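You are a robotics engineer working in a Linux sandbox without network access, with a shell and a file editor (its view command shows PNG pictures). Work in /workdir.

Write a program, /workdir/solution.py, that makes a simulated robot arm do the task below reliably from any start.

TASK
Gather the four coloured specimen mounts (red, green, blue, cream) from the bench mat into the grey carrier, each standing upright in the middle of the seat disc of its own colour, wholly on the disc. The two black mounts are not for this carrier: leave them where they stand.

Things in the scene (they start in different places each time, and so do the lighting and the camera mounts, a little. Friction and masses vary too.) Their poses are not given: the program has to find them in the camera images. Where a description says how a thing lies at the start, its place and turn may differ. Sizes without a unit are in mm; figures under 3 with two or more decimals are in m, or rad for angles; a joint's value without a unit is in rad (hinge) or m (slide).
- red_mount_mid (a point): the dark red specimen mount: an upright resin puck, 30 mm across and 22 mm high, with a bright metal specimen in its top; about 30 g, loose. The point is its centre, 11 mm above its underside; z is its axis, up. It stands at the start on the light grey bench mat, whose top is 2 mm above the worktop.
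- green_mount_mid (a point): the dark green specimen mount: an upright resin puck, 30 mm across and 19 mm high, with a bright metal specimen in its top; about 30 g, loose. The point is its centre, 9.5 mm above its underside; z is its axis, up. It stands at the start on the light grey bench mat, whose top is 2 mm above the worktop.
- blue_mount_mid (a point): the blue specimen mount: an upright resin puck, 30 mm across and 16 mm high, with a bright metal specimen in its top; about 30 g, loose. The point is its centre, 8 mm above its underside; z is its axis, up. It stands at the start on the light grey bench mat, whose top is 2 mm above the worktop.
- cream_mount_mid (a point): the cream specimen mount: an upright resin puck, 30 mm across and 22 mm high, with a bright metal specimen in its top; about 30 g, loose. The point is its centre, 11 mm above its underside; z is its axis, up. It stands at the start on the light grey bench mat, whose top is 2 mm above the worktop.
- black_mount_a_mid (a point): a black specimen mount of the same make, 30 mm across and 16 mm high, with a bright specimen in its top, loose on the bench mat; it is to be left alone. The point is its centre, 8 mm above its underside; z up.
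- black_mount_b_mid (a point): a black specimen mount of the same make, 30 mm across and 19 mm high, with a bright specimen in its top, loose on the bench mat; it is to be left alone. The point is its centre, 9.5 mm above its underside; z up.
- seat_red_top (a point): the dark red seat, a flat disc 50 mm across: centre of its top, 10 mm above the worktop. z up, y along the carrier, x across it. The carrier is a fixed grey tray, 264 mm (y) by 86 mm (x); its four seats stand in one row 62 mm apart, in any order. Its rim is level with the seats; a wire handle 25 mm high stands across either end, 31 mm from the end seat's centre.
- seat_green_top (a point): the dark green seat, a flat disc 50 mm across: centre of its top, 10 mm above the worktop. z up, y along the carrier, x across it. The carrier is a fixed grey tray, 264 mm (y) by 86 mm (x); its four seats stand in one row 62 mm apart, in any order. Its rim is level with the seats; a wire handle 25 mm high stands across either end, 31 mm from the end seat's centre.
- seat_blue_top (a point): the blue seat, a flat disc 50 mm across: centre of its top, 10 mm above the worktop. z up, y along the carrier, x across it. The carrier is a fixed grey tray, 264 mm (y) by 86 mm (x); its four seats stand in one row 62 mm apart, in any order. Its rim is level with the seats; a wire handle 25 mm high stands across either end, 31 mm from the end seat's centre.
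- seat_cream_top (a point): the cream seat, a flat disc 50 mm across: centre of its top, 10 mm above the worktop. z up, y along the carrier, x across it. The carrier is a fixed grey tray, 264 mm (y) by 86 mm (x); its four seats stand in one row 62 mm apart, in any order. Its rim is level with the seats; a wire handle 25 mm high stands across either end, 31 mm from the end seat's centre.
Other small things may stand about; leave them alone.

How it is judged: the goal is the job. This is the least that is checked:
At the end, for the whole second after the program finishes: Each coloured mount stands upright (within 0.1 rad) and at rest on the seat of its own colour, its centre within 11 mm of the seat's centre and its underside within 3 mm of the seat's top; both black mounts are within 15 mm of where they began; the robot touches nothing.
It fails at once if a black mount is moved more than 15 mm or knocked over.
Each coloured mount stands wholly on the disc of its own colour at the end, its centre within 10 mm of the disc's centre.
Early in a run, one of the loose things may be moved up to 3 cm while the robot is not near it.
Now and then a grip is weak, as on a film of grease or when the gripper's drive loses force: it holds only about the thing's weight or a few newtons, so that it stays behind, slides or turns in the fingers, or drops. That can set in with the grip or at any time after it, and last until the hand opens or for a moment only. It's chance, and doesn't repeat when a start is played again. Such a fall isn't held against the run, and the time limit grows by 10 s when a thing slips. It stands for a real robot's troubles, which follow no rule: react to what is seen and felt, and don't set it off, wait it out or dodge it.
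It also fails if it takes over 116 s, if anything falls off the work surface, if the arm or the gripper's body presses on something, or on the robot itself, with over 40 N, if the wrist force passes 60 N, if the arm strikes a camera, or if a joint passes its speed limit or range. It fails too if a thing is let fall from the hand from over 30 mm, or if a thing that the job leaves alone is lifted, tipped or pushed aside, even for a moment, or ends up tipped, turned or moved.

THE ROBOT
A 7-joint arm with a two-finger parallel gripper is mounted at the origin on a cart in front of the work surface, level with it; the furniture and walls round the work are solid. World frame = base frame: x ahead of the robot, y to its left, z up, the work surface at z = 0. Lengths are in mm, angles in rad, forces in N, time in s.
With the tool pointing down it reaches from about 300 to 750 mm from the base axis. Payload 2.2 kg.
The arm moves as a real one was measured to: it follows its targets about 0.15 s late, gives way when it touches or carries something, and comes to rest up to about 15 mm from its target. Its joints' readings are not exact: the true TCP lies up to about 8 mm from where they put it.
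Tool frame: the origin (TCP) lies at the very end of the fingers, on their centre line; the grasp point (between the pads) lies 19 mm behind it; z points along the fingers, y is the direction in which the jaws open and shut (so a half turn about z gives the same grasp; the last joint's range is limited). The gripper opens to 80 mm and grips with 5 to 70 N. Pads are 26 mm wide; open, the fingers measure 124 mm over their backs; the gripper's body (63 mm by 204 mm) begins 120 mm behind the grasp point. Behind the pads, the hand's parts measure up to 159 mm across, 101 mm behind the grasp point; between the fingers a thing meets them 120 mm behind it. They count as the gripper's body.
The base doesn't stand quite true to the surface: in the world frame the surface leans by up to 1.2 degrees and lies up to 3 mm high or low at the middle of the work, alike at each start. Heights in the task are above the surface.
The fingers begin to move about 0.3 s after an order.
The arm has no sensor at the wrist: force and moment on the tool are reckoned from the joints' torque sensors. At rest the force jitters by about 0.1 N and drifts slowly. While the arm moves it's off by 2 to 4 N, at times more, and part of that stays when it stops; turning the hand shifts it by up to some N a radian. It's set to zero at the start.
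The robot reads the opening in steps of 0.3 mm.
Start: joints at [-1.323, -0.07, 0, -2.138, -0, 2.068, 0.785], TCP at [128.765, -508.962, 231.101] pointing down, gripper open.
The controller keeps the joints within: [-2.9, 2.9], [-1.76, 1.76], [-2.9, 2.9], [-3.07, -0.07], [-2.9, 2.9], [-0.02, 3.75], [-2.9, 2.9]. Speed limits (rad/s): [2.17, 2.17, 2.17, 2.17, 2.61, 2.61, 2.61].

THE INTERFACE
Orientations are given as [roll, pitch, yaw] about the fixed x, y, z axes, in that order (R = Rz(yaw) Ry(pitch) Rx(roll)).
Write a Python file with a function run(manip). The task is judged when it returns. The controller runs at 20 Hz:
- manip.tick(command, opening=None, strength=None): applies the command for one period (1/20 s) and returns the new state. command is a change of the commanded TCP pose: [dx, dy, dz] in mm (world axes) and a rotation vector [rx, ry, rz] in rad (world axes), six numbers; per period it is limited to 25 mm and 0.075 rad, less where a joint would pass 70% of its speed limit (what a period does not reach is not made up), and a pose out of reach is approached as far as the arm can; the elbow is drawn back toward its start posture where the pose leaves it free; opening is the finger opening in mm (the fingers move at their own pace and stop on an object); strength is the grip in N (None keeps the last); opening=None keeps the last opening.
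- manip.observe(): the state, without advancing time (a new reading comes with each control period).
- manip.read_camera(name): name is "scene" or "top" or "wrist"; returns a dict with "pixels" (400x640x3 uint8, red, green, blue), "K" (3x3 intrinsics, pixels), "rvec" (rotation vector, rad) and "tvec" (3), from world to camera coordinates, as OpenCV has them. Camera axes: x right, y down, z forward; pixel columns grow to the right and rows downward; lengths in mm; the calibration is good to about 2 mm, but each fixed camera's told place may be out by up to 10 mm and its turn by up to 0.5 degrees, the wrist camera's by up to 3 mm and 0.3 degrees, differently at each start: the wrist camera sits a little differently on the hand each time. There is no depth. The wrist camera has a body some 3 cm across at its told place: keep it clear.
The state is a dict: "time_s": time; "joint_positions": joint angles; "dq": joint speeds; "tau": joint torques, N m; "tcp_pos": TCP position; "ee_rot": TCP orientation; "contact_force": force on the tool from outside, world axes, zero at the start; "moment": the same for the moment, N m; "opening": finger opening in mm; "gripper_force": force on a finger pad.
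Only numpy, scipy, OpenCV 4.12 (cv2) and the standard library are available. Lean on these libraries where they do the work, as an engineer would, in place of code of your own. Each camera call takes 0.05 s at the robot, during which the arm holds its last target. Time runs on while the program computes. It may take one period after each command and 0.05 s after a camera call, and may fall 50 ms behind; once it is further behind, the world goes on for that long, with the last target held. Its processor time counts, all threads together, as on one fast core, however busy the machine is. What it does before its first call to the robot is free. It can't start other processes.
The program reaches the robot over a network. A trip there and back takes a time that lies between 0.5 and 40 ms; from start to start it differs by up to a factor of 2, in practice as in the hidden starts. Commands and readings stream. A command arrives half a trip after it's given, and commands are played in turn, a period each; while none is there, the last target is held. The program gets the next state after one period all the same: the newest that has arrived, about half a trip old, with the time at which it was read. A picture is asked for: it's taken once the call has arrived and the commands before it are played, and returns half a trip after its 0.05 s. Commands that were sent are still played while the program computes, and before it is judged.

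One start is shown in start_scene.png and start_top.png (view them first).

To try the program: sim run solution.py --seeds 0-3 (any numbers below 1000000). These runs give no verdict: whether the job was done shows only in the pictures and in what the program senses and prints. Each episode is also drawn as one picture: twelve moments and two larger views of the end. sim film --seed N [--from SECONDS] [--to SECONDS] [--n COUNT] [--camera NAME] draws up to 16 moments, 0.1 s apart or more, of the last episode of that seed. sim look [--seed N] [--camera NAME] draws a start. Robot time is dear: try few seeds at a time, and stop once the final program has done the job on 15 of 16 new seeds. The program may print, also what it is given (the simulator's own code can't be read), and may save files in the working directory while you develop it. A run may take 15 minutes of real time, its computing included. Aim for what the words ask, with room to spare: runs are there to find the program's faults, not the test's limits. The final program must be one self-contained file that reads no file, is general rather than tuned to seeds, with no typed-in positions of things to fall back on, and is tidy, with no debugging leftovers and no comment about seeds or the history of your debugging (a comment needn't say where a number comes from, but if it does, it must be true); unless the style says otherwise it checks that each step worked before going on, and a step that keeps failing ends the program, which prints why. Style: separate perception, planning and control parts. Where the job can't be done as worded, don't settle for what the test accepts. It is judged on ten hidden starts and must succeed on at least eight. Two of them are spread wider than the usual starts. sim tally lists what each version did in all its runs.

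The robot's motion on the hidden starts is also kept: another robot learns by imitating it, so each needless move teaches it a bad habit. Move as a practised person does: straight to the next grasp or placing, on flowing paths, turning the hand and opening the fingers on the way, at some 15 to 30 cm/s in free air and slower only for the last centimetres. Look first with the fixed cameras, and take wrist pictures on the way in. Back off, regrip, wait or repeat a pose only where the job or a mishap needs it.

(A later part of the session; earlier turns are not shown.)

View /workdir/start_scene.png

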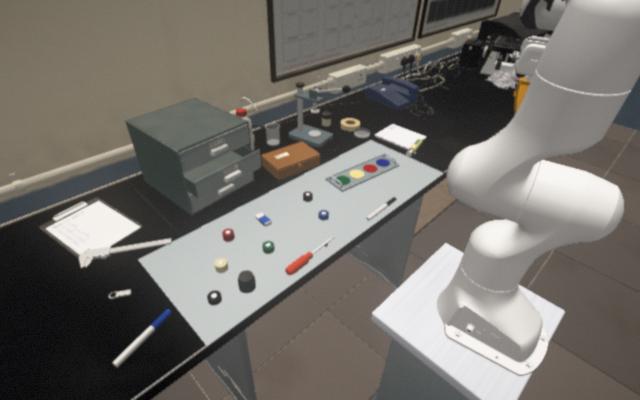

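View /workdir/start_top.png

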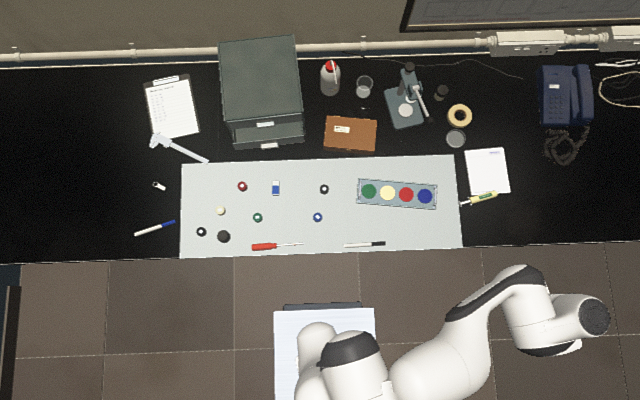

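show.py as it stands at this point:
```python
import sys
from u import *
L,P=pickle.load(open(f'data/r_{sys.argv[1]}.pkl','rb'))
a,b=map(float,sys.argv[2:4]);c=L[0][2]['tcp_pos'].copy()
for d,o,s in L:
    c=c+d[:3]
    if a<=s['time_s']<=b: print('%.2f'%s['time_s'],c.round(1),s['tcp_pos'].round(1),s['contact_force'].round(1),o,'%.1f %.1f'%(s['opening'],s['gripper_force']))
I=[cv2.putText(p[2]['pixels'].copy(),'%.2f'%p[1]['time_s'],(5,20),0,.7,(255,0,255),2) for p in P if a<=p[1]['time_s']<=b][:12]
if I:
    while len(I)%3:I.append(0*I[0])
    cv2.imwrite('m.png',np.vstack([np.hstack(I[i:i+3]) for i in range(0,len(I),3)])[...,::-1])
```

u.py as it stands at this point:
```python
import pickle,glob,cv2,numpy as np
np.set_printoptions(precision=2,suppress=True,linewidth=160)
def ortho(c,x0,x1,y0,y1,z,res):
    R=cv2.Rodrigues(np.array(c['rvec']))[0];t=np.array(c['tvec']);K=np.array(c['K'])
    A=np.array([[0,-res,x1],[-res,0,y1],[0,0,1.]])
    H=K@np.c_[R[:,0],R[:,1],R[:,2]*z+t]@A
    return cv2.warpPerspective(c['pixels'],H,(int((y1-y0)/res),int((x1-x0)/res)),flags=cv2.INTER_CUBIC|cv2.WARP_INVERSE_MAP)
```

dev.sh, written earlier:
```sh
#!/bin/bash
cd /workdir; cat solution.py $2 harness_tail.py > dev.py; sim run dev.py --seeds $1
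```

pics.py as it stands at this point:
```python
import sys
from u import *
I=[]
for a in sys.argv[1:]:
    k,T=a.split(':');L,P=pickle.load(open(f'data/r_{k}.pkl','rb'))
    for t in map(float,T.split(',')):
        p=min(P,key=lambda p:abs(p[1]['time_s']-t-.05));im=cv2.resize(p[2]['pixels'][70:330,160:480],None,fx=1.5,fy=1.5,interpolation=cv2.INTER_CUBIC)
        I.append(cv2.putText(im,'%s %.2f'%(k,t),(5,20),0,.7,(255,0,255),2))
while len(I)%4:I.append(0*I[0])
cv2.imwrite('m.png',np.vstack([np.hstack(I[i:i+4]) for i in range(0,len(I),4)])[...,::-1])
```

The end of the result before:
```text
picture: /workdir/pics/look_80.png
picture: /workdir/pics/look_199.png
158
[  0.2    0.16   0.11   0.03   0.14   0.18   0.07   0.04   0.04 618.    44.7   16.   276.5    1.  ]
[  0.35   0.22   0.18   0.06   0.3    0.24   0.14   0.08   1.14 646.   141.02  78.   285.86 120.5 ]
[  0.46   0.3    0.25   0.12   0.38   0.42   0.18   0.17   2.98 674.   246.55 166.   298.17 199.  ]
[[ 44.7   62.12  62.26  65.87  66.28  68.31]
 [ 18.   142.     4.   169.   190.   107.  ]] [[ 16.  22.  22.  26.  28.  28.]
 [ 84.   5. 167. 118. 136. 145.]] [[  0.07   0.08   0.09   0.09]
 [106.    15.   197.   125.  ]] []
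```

```bash
cd /workdir; ./dev.sh 20,204,226,262,287 trace.py | sed 's/np.float64//g; s/array//g' | grep -v "shift.*\] $"
```

```text
seed 20: ran (35.17 s, 0.07 s of it while the program computed)
  peaks (forces smoothed over 0.04 s; joint_speed as a share of its limit): {'wrist_N': 4.61, 'joint_speed': 0.39}
  printed:
        plan_stances 0.17 (0.52 0.0 47) (-0.61 0.0 47) clear 39 50
        see_standing 3.58 ('red', 117, '[489.76 353.48   4.31] ax s1.00')
        see_standing 4.03 ('red', 29, '[490.58 354.75   6.43] ax s1.00')
        grasp 5.29 [-1.58 -0.   -2.59] [ 2.54 -1.35  0.41]
        touch 9.17 [0.54 1.88 3.13] ref -6.2 F 4.5
        plan_stances 9.62 (-0.00 0.0 47) (-0.61 0.0 47) clear 18 15
        see_specimen 10.07 ('red', ([2.62, 2.02, 0.  ]))
        see_standing 11.72 ('blue', 17, '[502.63  94.     4.69] ax s0.92')
        grasp 12.93 [-2.46  0.   -1.67] [2.43 0.06 0.28]
        touch 16.06 [0.16 1.91 2.41] ref -5.5 F 4.1
        plan_stances 16.51 (-0.35 0.2 47) (-1.05 0.2 47) clear 19 3
        see_specimen 16.96 ('blue', ([1.04, 2.79, 0.  ]))
        see_standing 18.77 ('green', 14, '[437.42  36.12   4.08] ax s1.00')
        grasp 20.08 [-3.86  0.   -0.54] [1.94 0.94 0.57]
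        touch 22.46 [-2.08  0.8   2.46] ref -0.7 F 9.4
        plan_stances 22.91 (0.26 0.2 47) (-1.05 0.2 47) clear 50 3
        see_specimen 23.36 ('green', ([-1.38,  1.9 ,  0.  ]))
        see_standing 26.12 ('cream', 12, '[419.96 418.34   1.71] ax s0.88')
        grasp 27.33 [-5.12 -0.   -1.72] [2.94 0.49 0.65]
        touch 31.99 [ 0.49  1.87 -0.09] ref -5.2 F 4.0
        see_specimen 33.09 ('cream', ([2.02, 2.39, 0.  ]))
    log 21019
seed 204: ran (31.02 s, 0.07 s of it while the program computed)
  peaks (forces smoothed over 0.04 s; joint_speed as a share of its limit): {'wrist_N': 9.95, 'joint_speed': 0.32}
  printed:
        plan_stances 0.19 (0.09 0.0 47) (-1.57 0.0 47) clear 13 12
        see_standing 3.55 ('green', 113, '[432.39 336.4    2.84] ax s1.00')
        see_standing 4.01 ('green', 29, '[433.04 337.29   4.6 ] ax s0.92')
        grasp 5.27 [-3.38 -0.   -3.54] [ 3.35 -0.07 -1.59]
        touch 8.74 [0.54 0.72 2.38] ref -1.2 F 4.8
        plan_stances 9.19 (-1.05 0.0 47) (-1.57 0.0 47) clear 15 12
        see_specimen 9.64 ('green', ([1.47, 1.26, 0.  ]))
        see_standing 11.10 ('blue', 14, '[524.42  55.41   4.44] ax s0.83')
        grasp 12.31 [-1.67  0.   -2.87] [ 3.4   0.12 -0.94]
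        touch 14.04 [ 3.16 -0.25  1.93] ref -1.2 F 7.7
        plan_stances 14.49 (-0.00 0.2 47) (-0.61 0.2 47) clear 50 13
        see_specimen 14.94 ('blue', ([3.5, 1. , 0. ]))
        see_standing 16.75 ('red', 13, '[622.41 310.65  10.47] ax s0.94')
        grasp 18.21 [-2.9  0.  -0.8] [0.62 0.75 1.15]
        touch 21.28 [1.8  0.56 4.99] ref -7.0 F 4.5
        plan_stances 21.73 (-0.09 0.2 47) (-0.70 0.2 47) clear 50 14
        see_specimen 22.23 ('red', ([1.  , 1.16, 0.  ]))
        see_standing 23.09 ('cream', 116, '[606.01 185.92   2.42] ax s1.00')
        see_standing 23.70 ('cream', 13, '[606.14 184.2    7.09] ax s0.96')
        grasp 24.76 [-3.62 -0.   -0.3 ] [ 1.17 -0.7   1.76]
        touch 27.79 [ 2.36 -0.26 -0.25] ref -7.1 F 3.8
        see_specimen 28.94 ('cream', ([2.47, 0.42, 0.  ]))
    log 17299
seed 226: ran (30.82 s, 0.12 s of it while the program computed)
  peaks (forces smoothed over 0.04 s; joint_speed as a share of its limit): {'wrist_N': 6.02, 'joint_speed': 0.34}
  printed:
        plan_stances 0.17 (0.52 0.0 47) (-0.61 0.0 47) clear 50 50
        see_standing 3.42 ('red', 111, '[439.9  295.05   3.74] ax s1.00')
        see_standing 3.78 ('red', 29, '[440.5  296.36   5.43] ax s1.00')
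        grasp 5.04 [-2.78 -0.   -4.74] [ 3.11  0.01 -1.79]
        touch 8.67 [0.96 1.31 4.61] ref -7.2 F 8.3
        plan_stances 9.07 (-0.70 0.0 47) (-1.31 0.0 47) clear 41 12
        see_specimen 9.52 ('red', ([1.73, 0.39, 0.  ]))
        see_standing 10.18 ('cream', 56, None)
        see_standing 10.33 ('cream', 28, '[475.77 -98.1    3.02] ax s0.90')
        grasp 11.70 [-1.04  0.   -2.17] [ 1.05 -0.29  0.81]
        touch 13.47 [-3.66 -0.36  3.18] ref -1.4 F 12.0
        plan_stances 13.87 (-0.26 0.0 47) (-1.05 0.0 47) clear 36 30
        see_specimen 14.32 ('cream', ([-1.41,  0.73,  0.  ]))
        see_standing 16.32 ('blue', 15, '[496.06 238.84   5.01] ax s0.88')
        grasp 17.54 [-3.34  0.   -3.06] [ 3.5   0.36 -1.13]
        touch 21.31 [1.29 1.78 2.15] ref -9.0 F 4.0
        plan_stances 21.76 (-0.70 0.0 47) (-1.57 0.0 47) clear 50 12
        see_specimen 22.21 ('blue', ([1.15, 2.74, 0.  ]))
        see_standing 23.57 ('green', 25, '[455.2  -16.1    2.74] ax s0.94')
        grasp 24.83 [-0.79  0.   -1.54] [ 0.83 -0.18  0.44]
        touch 27.55 [-0.75  2.24  2.68] ref -0.3 F 5.8
        see_specimen 28.70 ('green', ([0.4 , 3.93, 0.  ]))
    log 41764
seed 262: ran (31.16 s, 0.07 s of it while the program computed)
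  peaks (forces smoothed over 0.04 s; joint_speed as a share of its limit): {'wrist_N': 7.64, 'joint_speed': 0.35}
  printed:
        plan_stances 0.18 (0.26 0.0 47) (-0.52 0.0 47) clear 14 50
        see_standing 2.93 ('blue', 116, '[467.41 150.8    2.83] ax s1.00')
        see_standing 3.40 ('blue', 29, '[468.45 152.28   4.49] ax s1.00')
        grasp 4.62 [-1.94 -0.   -2.98] [ 2.04 -0.34 -1.02]
        touch 7.48 [-0.02 -0.38  4.  ] ref -7.0 F 5.7
        plan_stances 7.93 (0.09 0.0 47) (-1.31 0.0 47) clear 48 12
        see_specimen 8.38 ('blue', ([-0.41, -0.65,  0.  ]))
        see_standing 10.29 ('red', 113, '[484.24 366.38   1.93] ax s1.00')
        see_standing 10.85 ('red', 14, '[484.63 367.15   4.4 ] ax s0.88')
        grasp 12.01 [-1.56 -0.   -1.45] [ 1.66 -1.18  1.53]
        touch 15.24 [ 1.95 -0.23  2.2 ] ref -0.8 F 4.6
        plan_stances 15.64 (-0.17 0.0 47) (-0.96 0.0 47) clear 25 27
        see_specimen 16.09 ('red', ([1.8 , 1.13, 0.  ]))
        see_standing 17.86 ('cream', 18, '[468.65 238.21   4.25] ax s0.83')
        grasp 19.02 [-2.68  0.   -3.76] [ 2.76  0.65 -0.83]
        touch 22.30 [-1.26  1.87  3.14] ref -2.7 F 3.8
        plan_stances 22.70 (-0.61 0.2 47) (-1.22 0.2 47) clear 14 9
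        see_specimen 23.15 ('cream', ([0.11, 2.62, 0.  ]))
        see_standing 24.21 ('green', 20, '[507.03 -46.46   4.32] ax s0.79')
        grasp 25.42 [-3.6   0.    0.54] [1.38 0.12 1.58]
        touch 27.93 [-0.41  0.12  3.38] ref -6.7 F 3.8
        see_specimen 29.07 ('green', ([-1.02,  2.09,  0.  ]))
    log 38234
seed 287: ran (31.16 s, 0.07 s of it while the program computed)
  peaks (forces smoothed over 0.04 s; joint_speed as a share of its limit): {'wrist_N': 9.22, 'joint_speed': 0.38}
  printed:
        plan_stances 0.17 (-0.09 0.0 47) (-1.31 0.0 47) clear 30 11
        see_standing 3.03 ('red', 114, '[443.66 196.08   1.79] ax s1.00')
        see_standing 3.55 ('red', 23, '[444.5  196.64   4.19] ax s0.94')
        grasp 4.71 [-2.47 -0.   -4.38] [ 2.36 -0.43 -1.43]
        touch 7.18 [1.88 0.01 2.76] ref -1.1 F 9.5
        plan_stances 7.58 (-0.17 0.0 47) (-0.96 0.0 47) clear 21 26
        see_specimen 8.08 ('red', ([2.28, 0.36, 0.  ]))
        see_standing 9.99 ('blue', 18, '[493.65 341.53   5.14] ax s0.90')
        grasp 11.21 [-1.75 -0.   -0.56] [ 1.56 -1.18  1.43]
        touch 14.43 [1.18 0.28 2.99] ref -0.8 F 9.0
        plan_stances 14.88 (-0.52 0.2 47) (-0.87 0.2 47) clear 50 23
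        see_specimen 15.38 ('blue', ([2.22, 1.28, 0.  ]))
        see_standing 15.89 ('cream', 110, '[623.5  -28.34   2.78] ax s0.81')
        plan_stances 15.89 (-0.00 0.2 47) (-0.52 0.2 47) clear 11 15
        see_standing 16.45 ('cream', 23, '[622.64 -29.15   5.49] ax s0.81')
        grasp 17.66 [-5.68  0.   -2.23] [3.6  0.36 0.22]
        touch 20.32 [ 1.3  -0.44 -1.03] ref -6.7 F 7.8
        plan_stances 20.73 (0.09 0.0 47) (-1.31 0.0 47) clear 50 11
        see_specimen 21.18 ('cream', ([ 1.62, -1.21,  0.  ]))
        see_standing 22.84 ('green', 110, '[491.94 266.56   2.89] ax s1.00')
        see_standing 23.30 ('green', 26, '[492.67 266.33   5.62] ax s0.88')
        grasp 24.51 [-1.29 -0.   -0.45] [ 1.42 -1.27  1.53]
        touch 27.93 [0.76 0.11 2.83] ref -1.2 F 13.6
        see_specimen 29.08 ('green', ([1.64, 0.81, 0.  ]))
    log 52201
seed 20 drawn, picture: /workdir/pics/film_37_20.png
seed 204 drawn, picture: /workdir/pics/film_37_204.png
seed 226 drawn, picture: /workdir/pics/film_37_226.png
seed 262 drawn, picture: /workdir/pics/film_37_262.png
seed 287 drawn, picture: /workdir/pics/film_37_287.png
5 run
```

View /workdir/pics/film_37_20.png

```bash
cd /workdir; python3 show.py 21019 21.7 23.4 | cut -c1-100; python3 - <<'E'
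from u import *
for k in (21019,17299,41764,38234,52201):
    L,P=pickle.load(open(f'data/r_{k}.pkl','rb'));Q=np.array([s['joint_positions'] for _,_,s in L]);print(Q.min(0),Q.max(0))
E
sed -n '1,/^# Control/p' solution.py
```

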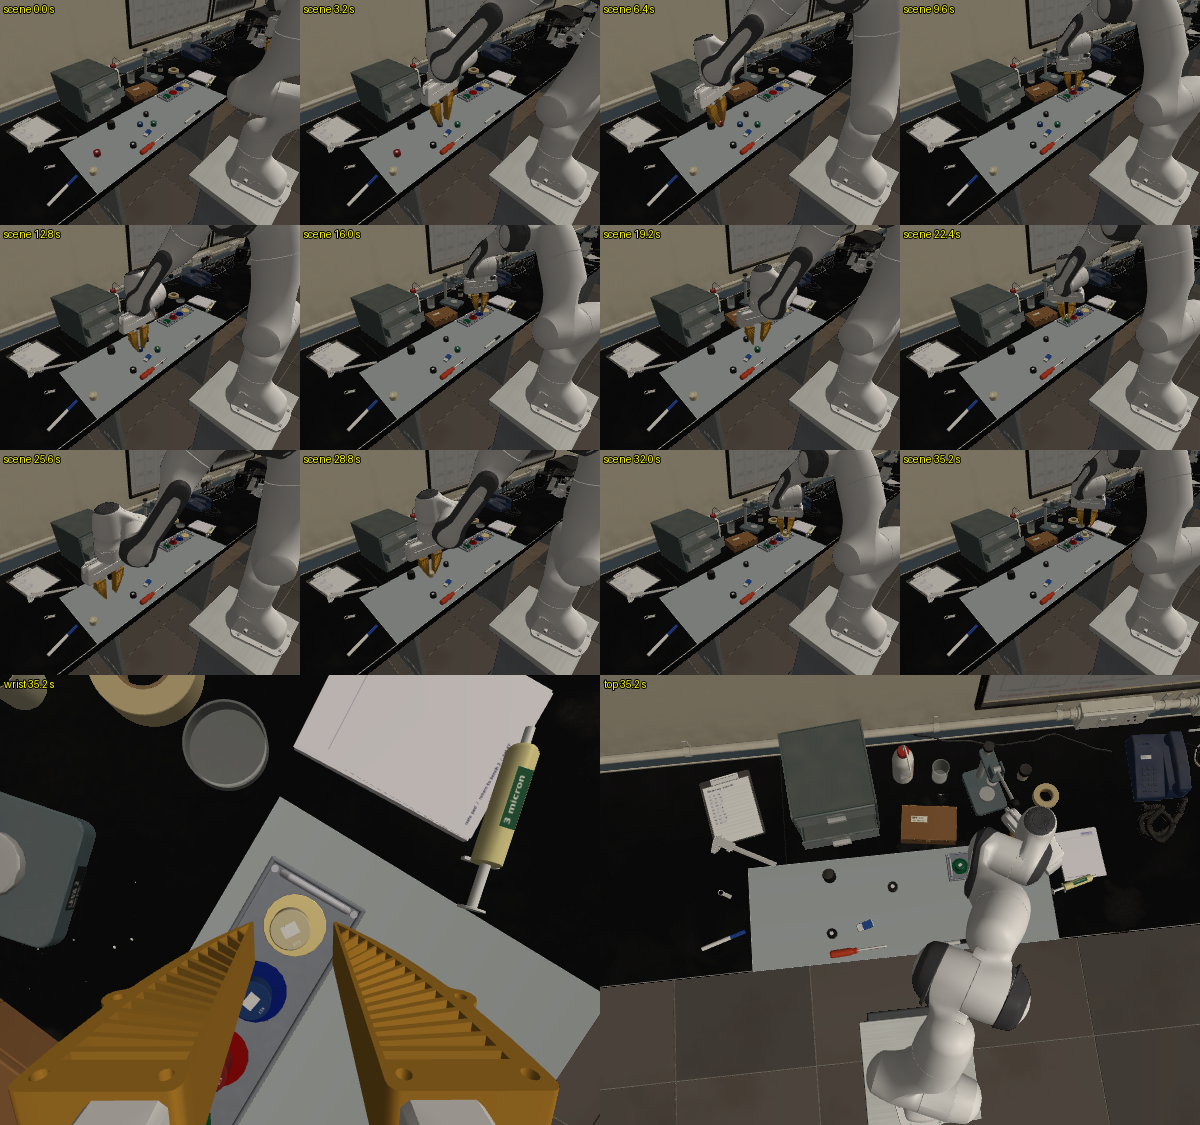

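```text
21.70 [ 578.2 -184.6   70.5] [ 562.6 -169.6   78.7] [-1.4  0.7 -0.2] 0.0 25.8 30.0
21.81 [ 581.2 -188.    67.7] [ 571.4 -179.8   76.3] [-1.3  0.1  0.8] 0.0 25.8 30.0
21.86 [ 583.5 -190.7   64.7] [ 574.4 -183.3   74.2] [-1.   0.5  0.9] 0.0 25.8 30.0
21.91 [ 586.2 -193.1   60.4] [ 576.7 -185.7   71.7] [-1.5 -0.6  0.7] 0.0 25.8 30.0
21.96 [ 588.4 -195.    55.2] [ 578.8 -187.6   69. ] [-1.4  0.   0. ] 0.0 25.8 30.0
22.01 [ 589.9 -196.4   49.4] [ 580.6 -189.4   65.9] [-2.1  0.1  0.7] 0.0 25.8 30.0
22.06 [ 590.7 -197.4   43.6] [ 582.  -191.2   62.3] [-1.1  0.2  1.2] 0.0 25.8 30.0
22.11 [ 591.1 -198.2   38.1] [ 582.9 -192.8   57.8] [-0.6  0.2  1.6] 0.0 25.8 30.0
22.16 [ 590.7 -198.4   33.9] [ 583.1 -194.2   52.3] [-1.6  0.2  1.3] 0.0 25.8 30.0
22.21 [ 590.5 -198.6   30.9] [ 582.5 -195.2   46.2] [-1.1  1.3 -0.1] 0.0 25.8 30.0
22.26 [ 590.5 -198.6   28.6] [ 581.6 -195.8   40. ] [-1.2  0.3 -0.7] 0.0 25.8 30.0
22.31 [ 590.8 -198.7   27.2] [ 581.  -196.2   34.4] [-1.8  1.3 -1.9] 0.0 25.8 30.0
22.36 [ 591.2 -198.7   25.8] [ 581.  -196.3   30. ] [-1.3  0.9 -1.2] 0.0 25.8 30.0
22.41 [ 591.7 -198.9   24.6] [ 581.4 -196.4   26.9] [-1.1 -0.3 -0.6] 0.0 25.8 30.0
22.46 [ 592.1 -199.1   23.4] [ 582.  -196.6   25.2] [-4.9  1.   9.4] 0.0 26.1 30.1
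22.51 [ 591.5 -198.9   23.6] [ 583.3 -197.1   25.8] [-1.2  0.1 -0. ] 47.0 25.8 30.0
22.56 [ 591.5 -198.9   23.6] [ 584.  -197.3   26.1] [-1.   0.6  0.3] 47.0 25.8 30.0
22.61 [ 591.5 -198.9   23.6] [ 584.  -197.3   25.8] [-1.2  0.6  0.4] 47.0 25.8 30.0
22.66 [ 591.5 -198.9   23.6] [ 583.9 -197.3   25.4] [-1.7  0.5  2.4] 47.0 26.1 30.0
22.71 [ 591.5 -198.9   23.6] [ 584.  -197.4   25.5] [-1.1  0.8  1. ] 47.0 25.8 30.0
22.76 [ 591.5 -198.9   23.6] [ 584.  -197.4   25.5] [-1.2  0.7  1.1] 47.0 25.8 30.0
22.81 [ 591.5 -198.9   23.6] [ 584.  -197.4   25.5] [-0.9  0.5  0.7] 47.0 27.7 4.3
22.86 [ 591.5 -198.9   23.6] [ 584.  -197.4   25.4] [-0.8  0.6 -0. ] 47.0 31.4 0.0
22.91 [ 591.5 -198.9   23.6] [ 583.9 -197.4   25.3] [-0.8  0.7  0.2] 47.0 35.9 0.0
22.96 [ 589.5 -198.2   25.9] [ 583.8 -197.4   25.1] [-0.6  0.7  0.3] 47.0 41.0 0.0
23.01 [ 586.8 -197.3   30.4] [ 583.7 -197.4   25. ] [-0.9  0.6  0. ] 47.0 44.7 0.0
23.06 [ 583.7 -196.2   37. ] [ 583.8 -197.4   25. ] [-0.7  0.7  0.2] 47.0 46.3 0.0
23.11 [ 580.7 -195.2   45.4] [ 583.8 -197.4   25.1] [-0.8  0.6 -0.4] 47.0 46.8 0.0
23.16 [ 580.  -194.9   52.5] [ 584.3 -197.5   26.1] [-0.9  0.6 -1.5] 47.0 46.8 0.0
23.21 [ 579.4 -194.2   58.4] [ 585.8 -197.8   29.2] [-1.1  0.7 -1.7] 47.0 47.1 0.0
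23.26 [ 578.3 -192.1   63.5] [ 588.1 -198.2   34.8] [ 0.3  0.  -1.3] 47.0 47.1 0.0
23.31 [ 576.6 -188.5   67.7] [ 590.3 -198.6   42.1] [-1.1  0.4 -1.2] 47.0 47.1 0.0
23.36 [ 574.8 -183.3   71.1] [ 591.1 -198.9   49.9] [-0.3  0.1 -0.8] 47.0 47.1 0.0
[-1.32 -0.48 -0.32 -2.75 -0.45  2.07  0.62] [ 0.68  0.62  0.58 -1.72  0.22  2.94  1.73]
[-1.32 -0.48 -0.23 -2.74 -0.3   2.07  0.73] [ 0.41  0.6   0.64 -1.79  0.25  2.83  2.27]
[-1.32 -0.48 -0.2  -2.75 -0.21  2.07  0.59] [ 0.28  0.67  0.59 -1.63  0.23  2.66  1.73]
[-1.32 -0.45 -0.25 -2.76 -0.31  2.07  0.61] [ 0.5   0.52  0.56 -1.9   0.21  2.85  1.79]
[-1.32 -0.46 -0.27 -2.75 -0.17  2.07  0.73] [ 0.44  0.48  0.6  -2.01  0.23  2.89  1.86]
"""Gather four coloured specimen mounts onto the carrier seats of their own colour.

The overhead camera gives the layout, the wrist camera refines each mount and seat on the
way in, and the mounts are set down by touch. Lengths are in mm, angles in rad.
"""
from collections import Counter, deque
from dataclasses import dataclass, replace
from itertools import permutations

import cv2
import numpy as np
from scipy.optimize import least_squares
from scipy.spatial.transform import Rotation

# The things
HEIGHT = {"red": 22.0, "green": 19.0, "blue": 16.0, "cream": 22.0}
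MOUNT_R = 15.0
SEAT_R = 25.0
SEAT_PITCH = 62.0
CARRIER_SIZE = (264.0, 86.0)
MAT_Z = 2.0
SEAT_Z = 10.0
UP = np.array([0.0, 0.0, 1.0])

# The hand, in the tool frame; a finger's y counts outward from its pad
FINGER_TIP = np.array([11.0, 1.0, -0.5])
FINGER_HEEL = np.array([11.4, 38.3, -121.3])
FINGER_HULL = np.array([[x, y, z] for x in (-14, 13) for y, z in
                        ((-1, 2), (3, 2), (29, -70), (42, -122), (42, -150), (-1, -150))], float)
HAND_HULL = np.array([[x, y, -139] for x in (-30, 30) for y in (-100, 100)]
                     + [[90, y, -184] for y in (-15, 20)], float)
PAD_HALF_WIDTH = 13.0
HAND_LENGTH = 312.0             # from the flange

# The arm
FLANGE_REACH = (360.0, 770.0)   # from the base axis, with the elbow neither folded nor straight
JOINT_SPEED_LIMITS = np.array([2.17] * 4 + [2.61] * 3)


class TaskError(Exception):
    """A step keeps failing, so the job cannot go on."""


def unit(vector):
    return vector / max(np.linalg.norm(vector), 1e-9)


def heading(angle):
    return np.array([np.cos(angle), np.sin(angle), 0.0])


def bearing(vector):
    return np.arctan2(vector[1], vector[0])


def finger_points(points, side, opening):
    return points * [1, side, 1] + [0, side * opening / 2, 0]


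def hand_rotation(yaw, lean):
    """Tool pointing down, with the hand leaning away from its camera side by `lean`."""
    return Rotation.from_euler("xyz", np.stack(np.broadcast_arrays(np.pi, -lean, yaw), -1))


# ======================================================================================
# Perception
# ======================================================================================

LINEAR_LIGHT = (255 * np.linspace(0, 1, 256) ** 2.2).astype(np.float32)
MIN_TINT = {"red": 0.08, "green": 0.04, "blue": 0.07, "cream": 0.03}
EDGE_BIAS = 0.15                # pixels by which an outline reads too small


class View:
    """A camera pose with its picture, and a mask of the pixels that the hand hides."""

    def __init__(self, K, R, centre, pixels):
        self.K, self.R, self.centre, self.pixels = K, R, centre, pixels
        self.hidden = np.zeros(pixels.shape[:2], np.uint8)

    @classmethod
    def of(cls, shot):
        R = Rotation.from_rotvec(np.array(shot["rvec"], float)).as_matrix()
        return cls(np.array(shot["K"], float), R, -R.T @ np.array(shot["tvec"], float), shot["pixels"])

    def project(self, points):
        p = (points - self.centre) @ (self.K @ self.R).T
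        return p[..., :2] / np.maximum(p[..., 2:], 1.0)

    def sample(self, image, points, outside=0):
        grid = self.project(points).astype(np.float32)[None]
        return cv2.remap(image, grid, None, cv2.INTER_NEAREST, borderValue=outside)[0]

    def cover(self, mask, points):
        """Mark the picture of a convex body in `mask`."""
        corners = np.round(self.project(points)).astype(np.int32)
        cv2.fillConvexPoly(mask, cv2.convexHull(corners), 1)

    def share_in_sight(self, body):
        return 1 - self.sample(self.hidden, body.grown(3).rims(), outside=1).mean()


class Plan:
    """A view resampled onto a level plane: rows run along world x, columns along world y."""

    def __init__(self, view, centre, size, step, hidden=None):
        self.step = step
        self.shape = tuple(int(s / step) + 1 for s in size)
        self.corner = centre[:2] - step * (np.array(self.shape) - 1) / 2
        warp = view.K @ view.R @ np.column_stack(
            [[0, step, 0], [step, 0, 0], np.r_[self.corner, centre[2]] - view.centre])
        flags = cv2.INTER_LINEAR | cv2.WARP_INVERSE_MAP
        self.pixels = cv2.warpPerspective(view.pixels, warp, self.shape[::-1], flags=flags)
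        self.seen = cv2.warpPerspective(255 * (view.hidden if hidden is None else hidden), warp,
                                        self.shape[::-1], flags=flags, borderValue=255) == 0

    def place(self, cell):
        return self.corner + self.step * np.asarray(cell)

    def cell(self, place):
        return np.round((place[..., :2] - self.corner) / self.step).astype(int)

    def mat_colour(self):
        """The mat is the commonest bright thing."""
        sample = self.pixels[self.seen][::7].astype(np.float32)
        if len(sample) < 10:
            return np.full(3, 255, np.float32)
        light = sample.sum(1)
        return np.maximum(np.median(sample[light >= np.median(light)], axis=0), 40)

    def balanced(self):
        """Colours relative to the mat's; unseen cells read as mat."""
        return np.where(self.seen[..., None], self.pixels / self.mat_colour(), np.float32(1))

    def disc(self, outer, inner=0.0):
        """Averaging kernel over a disc or ring."""
        n = int(31 / self.step)
        radius = self.step * np.hypot(*np.mgrid[-n:n + 1, -n:n + 1])
        kernel = ((radius >= inner) & (radius <= outer)).astype(np.float32)
        return kernel / kernel.sum()

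    def mount_kernel(self):
        """A coloured ring with a colourless specimen in it and no colour round it."""
        return self.disc(14, 8.5) - self.disc(24, 19) - 0.7 * self.disc(4)

    def seat_kernel(self):
        return self.disc(23) - 0.5 * self.disc(30, 27)

    def best_match(self, values, kernel, allowed=None):
        _, score, _, (column, row) = cv2.minMaxLoc(cv2.filter2D(values, -1, kernel), allowed)
        return self.place((row, column)), score


def tint(rgb, colour):
    """How strongly each pixel shows the colour; zero on anything grey."""
    r, g, b = cv2.split(rgb)
    if colour == "red":
        value = r - np.maximum(g, b) - np.maximum(g - b, 0)
    elif colour == "green":
        value = np.minimum(g - r, 2 * (g - b))
    elif colour == "blue":
        value = np.minimum(b - r, 2 * (b - g))
    else:
        value = np.minimum(r, g) - b - 3 * np.maximum(np.abs(r - g) - 0.12, 0)
    return np.maximum(value, 0)


def off_mat(rgb):
    """Where something other than the bare mat shows."""
    differs = (np.abs(rgb - 1).max(2) > 0.14).astype(np.uint8)
    return cv2.morphologyEx(differs, cv2.MORPH_OPEN, np.ones((2, 2), np.uint8)) > 0


class Layout:
    """The bench as the overhead camera sees it: mat, seats, mounts and clutter."""

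    def __init__(self, view):
        self.plan = Plan(view, np.array([500.0, 0.0, 14.0]), (520, 1200), 2.0)
        self.mat = self._find_mat()
        self.rgb = self._balance()
        self.far_edge = self.plan.place((np.nonzero(self.mat.sum(1) > 150)[0].max() + 2, 0))[0]
        self.blocked = off_mat(self.rgb)
        self.seats, self.along = self._find_seats()
        self.mounts = self._find_mounts()

    def _find_mat(self):
        grey = cv2.cvtColor(self.plan.pixels, cv2.COLOR_RGB2GRAY)
        bright = (grey > 0.78 * np.percentile(grey[::4, ::4], 80)).astype(np.uint8)
        bright = cv2.morphologyEx(bright, cv2.MORPH_OPEN, np.ones((11, 11), np.uint8))
        contours, _ = cv2.findContours(bright, cv2.RETR_EXTERNAL, cv2.CHAIN_APPROX_SIMPLE)
        if not contours:
            raise TaskError("the mat is not in the overhead picture")
        box = cv2.boxPoints(cv2.minAreaRect(max(contours, key=cv2.contourArea)))
        mat = cv2.fillConvexPoly(np.zeros_like(grey), np.round(box).astype(np.int32), 1)
        return cv2.erode(mat, np.ones((5, 5), np.uint8)) > 0

    def _balance(self):
        """Divide out the mat's colour and the slow change of light across it."""
        rows, columns = np.array(np.nonzero(self.mat)) / 100
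        basis = np.column_stack([np.ones_like(rows), rows, columns, columns ** 2])
        pixels = self.plan.pixels[self.mat]
        terms, sample = basis[::23], pixels[::23].astype(float)
        bare = np.abs(sample - np.median(sample, 0)).max(1) < 20
        for _ in range(2):
            shading = np.linalg.lstsq(terms[bare], sample[bare], rcond=None)[0]
            bare = np.abs(sample - terms @ shading).max(1) < 9
        rgb = np.ones(self.plan.pixels.shape, np.float32)
        rgb[self.mat] = pixels / (basis @ shading)
        return rgb

    def _find_seats(self):
        """Fit the row to the three strong colours; the pale seat is a bright disc in grey."""
        plan, strong = self.plan, ("red", "green", "blue")
        found = np.array([plan.best_match(tint(self.rgb, c), plan.seat_kernel())[0] for c in strong])
        along = np.linalg.svd(found - found.mean(0))[2][0]
        slots = np.round((found - found[0]) @ along / SEAT_PITCH)
        origin = found.mean(0) - SEAT_PITCH * slots.mean() * along
        misfit = np.abs(origin + SEAT_PITCH * slots[:, None] * along - found).max()
        if misfit > 8 or len(set(slots)) < 3 or np.ptp(slots) > 3:
            raise TaskError("the coloured seats do not form a row in the overhead picture")
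        place = lambda slot: origin + SEAT_PITCH * slot * along
        pale = cv2.filter2D(self.rgb[..., 0], -1, plan.disc(22) - plan.disc(31, 28))
        vacant = [s for s in np.arange(slots.max() - 3, slots.min() + 4) if s not in slots]
        cream = max(vacant, key=lambda s: pale[tuple(plan.cell(place(s)))])
        seats = {c: np.r_[place(s), SEAT_Z] for c, s in zip((*strong, "cream"), (*slots, cream))}
        return seats, np.r_[along, 0.0]

    def _find_mounts(self):
        allowed = self.mat.astype(np.uint8)
        for seat in self.seats.values():
            self._stamp(allowed, seat, 42, 0)
        mounts = {}
        for colour in HEIGHT:
            place, score = self.plan.best_match(tint(self.rgb, colour), self.plan.mount_kernel(), allowed)
            if score < MIN_TINT[colour]:
                raise TaskError(f"the {colour} mount is not in the overhead picture")
            mounts[colour] = np.r_[place, MAT_Z]
        return mounts

    def _stamp(self, mask, place, radius, value):
        row, column = self.plan.cell(place)
        cv2.circle(mask, (int(column), int(row)), int(radius / self.plan.step), value, -1)

    @property
    def middle(self):
        return np.mean(list(self.seats.values()), axis=0)

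    def on_carrier(self, place):
        offset = place - self.middle
        return (abs(offset @ self.along) < CARRIER_SIZE[0] / 2
                and abs(offset @ np.cross(UP, self.along)) < CARRIER_SIZE[1] / 2)

    def remove(self, colour):
        """Forget the spot where a mount stood at the start."""
        self._stamp(self.blocked.view(np.uint8), self.mounts[colour], 22, 0)


class Surroundings:
    """What stands round a mount, on a small grid centred on it."""

    SIZE, STEP = 140.0, 2.0

    def __init__(self, layout, place):
        n = int(self.SIZE / self.STEP / 2)
        self.offsets = self.STEP * np.moveaxis(np.mgrid[-n:n + 1, -n:n + 1], 0, -1)
        cells = np.clip(layout.plan.cell(place[:2] + self.offsets), 0, np.array(layout.plan.shape) - 1)
        self.blocked = layout.blocked[cells[..., 0], cells[..., 1]]
        self.blocked &= np.linalg.norm(self.offsets, axis=2) > 22

    def update(self, view, mount):
        hidden = view.hidden.copy()
        view.cover(hidden, mount.grown(4).rims())
        plan = Plan(view, mount.centre, (self.SIZE, self.SIZE), self.STEP, hidden)
        rgb = plan.balanced()
        dark = ((rgb.max(2) < 0.6) | ~plan.seen).view(np.uint8)
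        worktop = cv2.morphologyEx(dark, cv2.MORPH_OPEN, np.ones((31, 31), np.uint8))      # wider than any thing
< truncated lines 315-447 >
...pivots[:, None], arms)

        def misfit(x):
            moved = body.centre + x[:3] + arms + np.tensordot(x[3:], swings, 1)
            return np.r_[0.02 * x[2], 0.2 * x[3:], ((view.project(moved) - edges) * normals).sum(1)]

        fit = least_squares(misfit, np.zeros(3 + len(pivots)), loss="soft_l1", f_scale=0.2, max_nfev=12, ftol=1e-3)
        axis = Rotation.from_rotvec(fit.x[3:] @ pivots).apply(body.axis)
        support = np.sum(np.abs(fit.fun[-len(arms):]) < 0.8) / len(points)
        body = replace(body, centre=body.centre + fit.x[:3], axis=axis, support=support)
    return body


def standing_mount(colour, foot):
    return Cylinder(foot + UP * HEIGHT[colour] / 2, UP, MOUNT_R, HEIGHT[colour])


def seat_disc(top):
    return Cylinder(top, UP, SEAT_R, 0.0)


def see_standing(view, colour, foot, reach):
    """The upright mount within about `reach` of where it is expected, or None."""
    plan = Plan(view, foot + UP * HEIGHT[colour], (2 * reach + 40,) * 2, 1.5)
    place, score = plan.best_match(tint(plan.balanced(), colour), plan.mount_kernel())
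    if score < MIN_TINT[colour]:
        return None
    mount = fit_outline(view, standing_mount(colour, np.r_[place, foot[2]]))
    return mount if mount.support > 0.6 and abs(mount.foot[2] - foot[2]) < 25 else None


def see_again(view, mount):
    """A mount that was seen a moment ago, however it lies, or None."""
    again = fit_outline(view, match_outlines(view, [mount], 10)[0][1], stray=True)
    return again if again.support > 0.6 and abs(again.centre[2] - mount.centre[2]) < 20 else None


def see_seat(view, colour, top):
    """Centre of the seat's top near where it is expected, or None."""
    plan = Plan(view, top, (130, 130), 1.5)
    place, score = plan.best_match(tint(plan.balanced(), colour), plan.seat_kernel())
    if score < MIN_TINT[colour]:
        return None
    seat = fit_outline(view, seat_disc(np.r_[place, top[2]]))
    return seat.centre if seat.support > 0.65 and abs(seat.centre[2] - top[2]) < 25 else None


def fit_carrier_shift(view, tops, expected, shift, trust):
    """How far the seats lie from where they are expected, given the shift known so far.

    A seat's direction from the camera is far surer than its distance, so with two or more
    seats their known spacing sets the depth.
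    """
    rows, values = [trust * np.eye(3)], [trust * shift]
    for colour, top in tops.items():
        ray = unit(top - view.centre)
        weight = np.eye(3) - 0.85 * np.outer(ray, ray)
        rows.append(weight)
        values.append(weight @ (top - expected[colour]))
    return np.linalg.lstsq(np.vstack(rows), np.hstack(values), rcond=None)[0]


def see_specimen(view, colour, foot, reach):
    """The foot of a mount standing within `reach` of `foot`, told from its specimen, or None.

    The specimen is a colourless, pale spot with the mount's colour on every side.
    """
    plan = Plan(view, foot + UP * HEIGHT[colour], (2 * reach + 90,) * 2, 1.0)
    rgb = plan.balanced()
    values, paleness = tint(rgb, colour), rgb.min(2)
    ring, core = plan.disc(13, 9), plan.disc(3.5)
    rows, columns = np.indices(ring.shape) - len(ring) // 2
    quarters = [ring * (rows * a >= 0) * (columns * b >= 0) for a in (-1, 1) for b in (-1, 1)]
    around = np.min([cv2.filter2D(values, -1, q / q.sum()) for q in quarters], axis=0)
    contrast = around - cv2.filter2D(np.where(plan.seen, values, np.float32(1)), -1, core)
    places = plan.place(np.moveaxis(np.indices(plan.shape), 0, -1))
    contrast *= ((np.linalg.norm(places - foot[:2], axis=2) < reach) & (contrast > 0.5 * around)
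                 & (cv2.filter2D(paleness, -1, core - 1.04 * ring) > 0))
    best = np.unravel_index(contrast.argmax(), plan.shape)
    if contrast[best] < MIN_TINT[colour]:
        return None
    peak = (contrast > 0.7 * contrast[best]) & (np.linalg.norm(places - places[best], axis=2) < 8)
    return np.r_[places[peak].mean(0), foot[2]]


def specimen_direction(view, colour, mount):
    """The way the specimen faces, told from whether it shows in the end turned to the camera."""
    facing = mount.axis * np.sign(mount.axis @ (view.centre - mount.centre))
    face = mount.centre + facing * mount.height / 2
    mat = Plan(view, mount.foot, (150, 150), 3.0).mat_colour()
    core, ring = (view.sample(view.pixels, Cylinder(face, facing, radius, 0.0).rims()) / mat for radius in (2.5, 11.0))
    if colour == "cream":
        shows = np.median(core[:, 2]) > 1.15 * np.median(ring[:, 2])
    else:
        shows = np.median(core.min(1)) > 1.6 * np.median(ring.min(1)) + 0.03
    return facing if shows else -facing


def match_outlines(view, bodies, reach):
    """Slide each body's silhouette up to `reach` pixels to where edges best follow it: (score, body)."""
    outlines = [body.outline(view) for body in bodies]
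    pixels = np.round([view.project(points) for points, _ in outlines]).astype(int)
    low, high = pixels.min((0, 1)) - reach, pixels.max((0, 1)) + reach + 1
    size, middle = tuple(map(int, high - low)), tuple(map(float, (low + high - 1) / 2))
    patch = cv2.getRectSubPix(view.pixels, size, middle, patchType=cv2.CV_32F)
    patch = cv2.GaussianBlur(np.log(patch + 25), None, 0.8)
    clear = 1 - cv2.getRectSubPix(view.hidden, size, middle)
    slopes = np.array([cv2.Sobel(patch, -1, *order, scale=1 / 8) for order in ((1, 0), (0, 1))])
    slope = np.take_along_axis(slopes, (slopes ** 2).sum(0).argmax(2)[None, ..., None], 3)[..., 0] * clear
    bins = 16
    across = np.abs(np.tensordot([heading(a)[:2] for a in np.arange(bins) * np.pi / bins], slope, 1))
    follows = np.tanh(np.maximum(across - 1.5 * np.roll(across, bins // 2, axis=0), 0) / 0.03)
    matches = []
    for body, starts, (_, normals) in zip(bodies, pixels - low - reach, outlines):
        directions = np.round(bearing(normals.T) / np.pi * bins).astype(int) % bins
        score = np.mean([follows[d, v:v + 2 * reach + 1, u:u + 2 * reach + 1]
                         for (u, v), d in zip(starts, directions)], axis=0)
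        _, best, _, cell = cv2.minMaxLoc(score)
        ray = np.linalg.solve(view.K @ view.R, np.r_[view.project(body.centre) + cell - reach, 1.0])
        matches.append((best, replace(body, centre=view.centre + ray * (body.centre[2] - view.centre[2]) / ray[2])))
    return matches


def see_stray(view, colour, ground):
    """A mount anywhere in the picture, at about the level of `ground`, or None.

    Its axis points up only if its specimen shows on top.
    """
    plan = Plan(view, ground + UP * 18, (500, 500), 2.5)
    mat = plan.mat_colour()

    def has_colour(body):
        inside = (view.sample(view.pixels, body.grown(-4).rims()) / mat).astype(np.float32)
        return np.percentile(tint(inside[None], colour), 30) > 0.5 * MIN_TINT[colour]

    foot = see_specimen(view, colour, ground + 3 * UP, 80)
    mount = None if foot is None else see_again(view, standing_mount(colour, foot))
    if mount and mount.support > 0.75 and has_colour(mount):
        return mount

    blobs = cv2.filter2D(tint(plan.balanced(), colour), -1, plan.disc(12))
    matches = []
    for _ in range(6):
        _, strength, _, (column, row) = cv2.minMaxLoc(blobs)
        if strength < MIN_TINT[colour]:
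            break
        cv2.circle(blobs, (column, row), int(32 / plan.step), 0, -1)
        foot = np.r_[plan.place((row, column)), ground[2] + 3]
        lying = [Cylinder(foot + UP * MOUNT_R, heading(a), MOUNT_R, HEIGHT[colour]) for a in np.arange(12) * np.pi / 12]
        matches += match_outlines(view, [standing_mount(colour, foot)] + lying, 36)
    guesses = [body for _, body in sorted(matches, key=lambda match: -match[0]) if has_colour(body)][:5]
    found = [fit_outline(view, guess, stray=True) for guess in guesses]
    mount = max((m for m in found if m.support > 0.7 and -10 < m.foot[2] - ground[2] < 26),
                key=lambda m: m.support, default=None)
    return mount and replace(mount, axis=specimen_direction(view, colour, mount))


# ======================================================================================
# Planning
# ======================================================================================

WIDE, NARROW = 47.0, 39.0       # jaw openings round a mount
GRASP_DEPTH = 2.0               # fingertips below the mount's centre
MAX_GRASP_HEIGHT = 8.0          # fingertips above what the mount stands on
FAR_LEAN = 0.2                  # keeps the hand off the furniture behind the mat
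MAX_OVERHANG = 25.0             # of the hand, past the mat's far edge
EASY_TWIST, MAX_TWIST = 1.1, 2.5
TIPPING_LEANS = (0.95, -0.85)   # for standing a mount up; less toward the camera's side, to keep it clear
INVERTED_LEAN = 0.55            # at the grasp of a mount that stands on its specimen
YAWS = np.arange(-np.pi, 1.5 * np.pi, np.pi / 36)


@dataclass
class Stance:
    """How the hand is held at a grasp or a placing."""
    yaw: float
    lean: float
    opening: float


def plan_order(start, mounts, seats):
    """The order of colours with the shortest way."""
    def length(order):
        stops = [start] + [p for c in order for p in (mounts[c], seats[c])]
        return np.linalg.norm(np.diff(np.array(stops)[:, :2], axis=0), axis=1).sum()
    return list(min(permutations(mounts), key=length))


def wrist_twist(yaw, place):
    """The last joint's angle with the hand pointing down over a place."""
    return np.pi / 4 + bearing(place) - yaw


@dataclass
class Site:
    """A place for the hand, with the obstacle points round it (relative to it)."""
    place: np.ndarray
    obstacles: np.ndarray
    finger_thickness: float
    room_behind: float

    def clearance(self, yaws, opening):
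        """Least gap between the open fingers and the obstacles, for each yaw."""
        cos, sin = np.cos(yaws)[:, None], np.sin(yaws)[:, None]
        x, y = self.obstacles.T
        across = np.abs(x * cos + y * sin) - PAD_HALF_WIDTH
        outward = np.abs(y * cos - x * sin) - opening / 2 - self.finger_thickness
        gap = np.hypot(np.maximum(across, 0), np.maximum(outward, 0)) + np.minimum(np.maximum(across, outward), 0)
        return gap.min(1, initial=50.0)

    def costs(self, yaws, lean):
        """For each yaw, the cost of the better opening, and that opening."""
        crowding = np.array([(np.maximum(12 - self.clearance(yaws, opening), 0) / 5) ** 2 + extra
                             for opening, extra in ((WIDE, 0.0), (NARROW, 1.5))])
        tools = hand_rotation(yaws, lean).as_matrix()
        overhang = (tools[:, 0] @ HAND_HULL.T).max(1) - self.room_behind
        reach = np.linalg.norm(self.place[:2] - HAND_LENGTH * tools[:, :2, 2], axis=1)
        twist = wrist_twist(yaws, self.place)
        cost = (crowding.min(0) + (np.maximum(overhang - MAX_OVERHANG, 0) / 5) ** 2
                + ((reach - np.clip(reach, *FLANGE_REACH)) / 8) ** 2 + 0.2 * (twist - EASY_TWIST) ** 2)
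        cost[np.abs(twist) > MAX_TWIST] = np.inf
        return cost, np.where(crowding.argmin(0) == 0, WIDE, NARROW)

    def cost(self, stance):
        return self.costs(np.array([stance.yaw]), stance.lean)[0][0]


def mat_site(layout, place, around):
    """A site on the mat, among what is seen round it and the carrier's rim."""
    corners = np.array([[1, 1], [1, -1], [-1, -1], [-1, 1]]) * CARRIER_SIZE / 2
    rim = np.linspace(corners, np.roll(corners, 1, axis=0), 50).reshape(-1, 2)
    rim = layout.middle + rim @ [layout.along, np.cross(UP, layout.along)]
    return Site(place, np.vstack([around.points(), (rim - place)[:, :2]]), 12.0, layout.far_edge - place[0])


def carrier_site(layout, place, occupied):
    """A site on the carrier, among its handles and the seated mounts."""
    across = np.linspace(-35, 35, 29)[:, None] * np.cross(UP, layout.along)
    points = [layout.middle + end * (2 * SEAT_PITCH - 2) * layout.along + across for end in (-1, 1)]
    points += [standing_mount(c, layout.seats[c]).rims()[:48:2] for c in occupied]
    return Site(place, (np.vstack(points) - place)[:, :2], 8.0, layout.far_edge - place[0])


def plan_stances(twist, pick, drop):
    """Stances for a grasp and its placing: clear of things, with little turning of the wrist."""
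    pick_twist, drop_twist = wrist_twist(YAWS, pick.place), wrist_twist(YAWS, drop.place)
    turning = 0.4 * ((pick_twist - twist)[:, None] ** 2 + (pick_twist[:, None] - drop_twist) ** 2)
    options = []
    for lean, extra in ((0.0, 0.0), (FAR_LEAN, 1.5)):
        (pick_cost, pick_opening), (drop_cost, drop_opening) = pick.costs(YAWS, lean), drop.costs(YAWS, lean)
        total = extra + turning + pick_cost[:, None] + drop_cost
        i, j = np.unravel_index(total.argmin(), total.shape)
        options.append((total[i, j], Stance(YAWS[i], lean, pick_opening[i]), Stance(YAWS[j], lean, drop_opening[j])))
    return min(options, key=lambda option: option[0])[1:]


def grasp_point(mount, stance):
    """Where the tool point goes; a leaning hand grips with the low corner of its fingertips."""
    height = min(mount.centre[2] - mount.foot[2] - GRASP_DEPTH, MAX_GRASP_HEIGHT)
    return mount.foot + height * UP + np.sin(stance.lean) * (8 * UP + 12 * heading(stance.yaw))


def plan_toppled_grasp(twist, pick, mount):
    """Stance at a mount on its side (jaws across its axis) or on its specimen (hand leaning)."""
    if mount.lying:
        yaws, lean = bearing(mount.axis) + np.pi * np.arange(-2, 3), 0.0
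    else:       # leaning toward the base would bring the wrist's axes into line
        yaws, lean = YAWS[np.cos(YAWS - bearing(pick.place)) < 0.35], INVERTED_LEAN
    cost, opening = pick.costs(yaws, lean)
    best = np.argmin(cost + 0.4 * (wrist_twist(yaws, pick.place) - twist) ** 2)
    return Stance(yaws[best], lean, opening[best])


def plan_tipping(layout, near, lean):
    """A free spot on the mat for tipping a mount out of the hand, and the stance there."""
    plan = layout.plan
    room = plan.step * cv2.distanceTransform((layout.mat & ~layout.blocked).view(np.uint8), cv2.DIST_L2, 3)
    under_hand = np.roll(room, int(np.sign(lean) * 45 / plan.step), axis=1)
    places = plan.place(np.moveaxis(np.indices(plan.shape), 0, -1))
    merit = np.minimum(np.minimum(room, under_hand), 70) - 0.04 * np.linalg.norm(places - near[:2], axis=2)
    merit[(places[..., 0] > layout.far_edge - 110) | (places[..., 0] < 430) | (np.abs(places[..., 1]) > 260)] = -np.inf
    spot = np.r_[places[np.unravel_index(merit.argmax(), plan.shape)], MAT_Z]
    return spot, Stance(np.pi / 2, lean, WIDE)


def plan_search(layout, place):
    """Spots on the mat to look at for a lost mount, each with a height to look from."""
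    along_mat = [np.array([layout.far_edge - 160, y, place[2]]) for y in (-300.0, 0.0, 300.0)]
    along_mat.sort(key=lambda spot: abs(spot[1] - place[1]))
    return [(place, 70.0), (place, 150.0)] + [(spot, 170.0) for spot in along_mat]


# ======================================================================================
# Control
```

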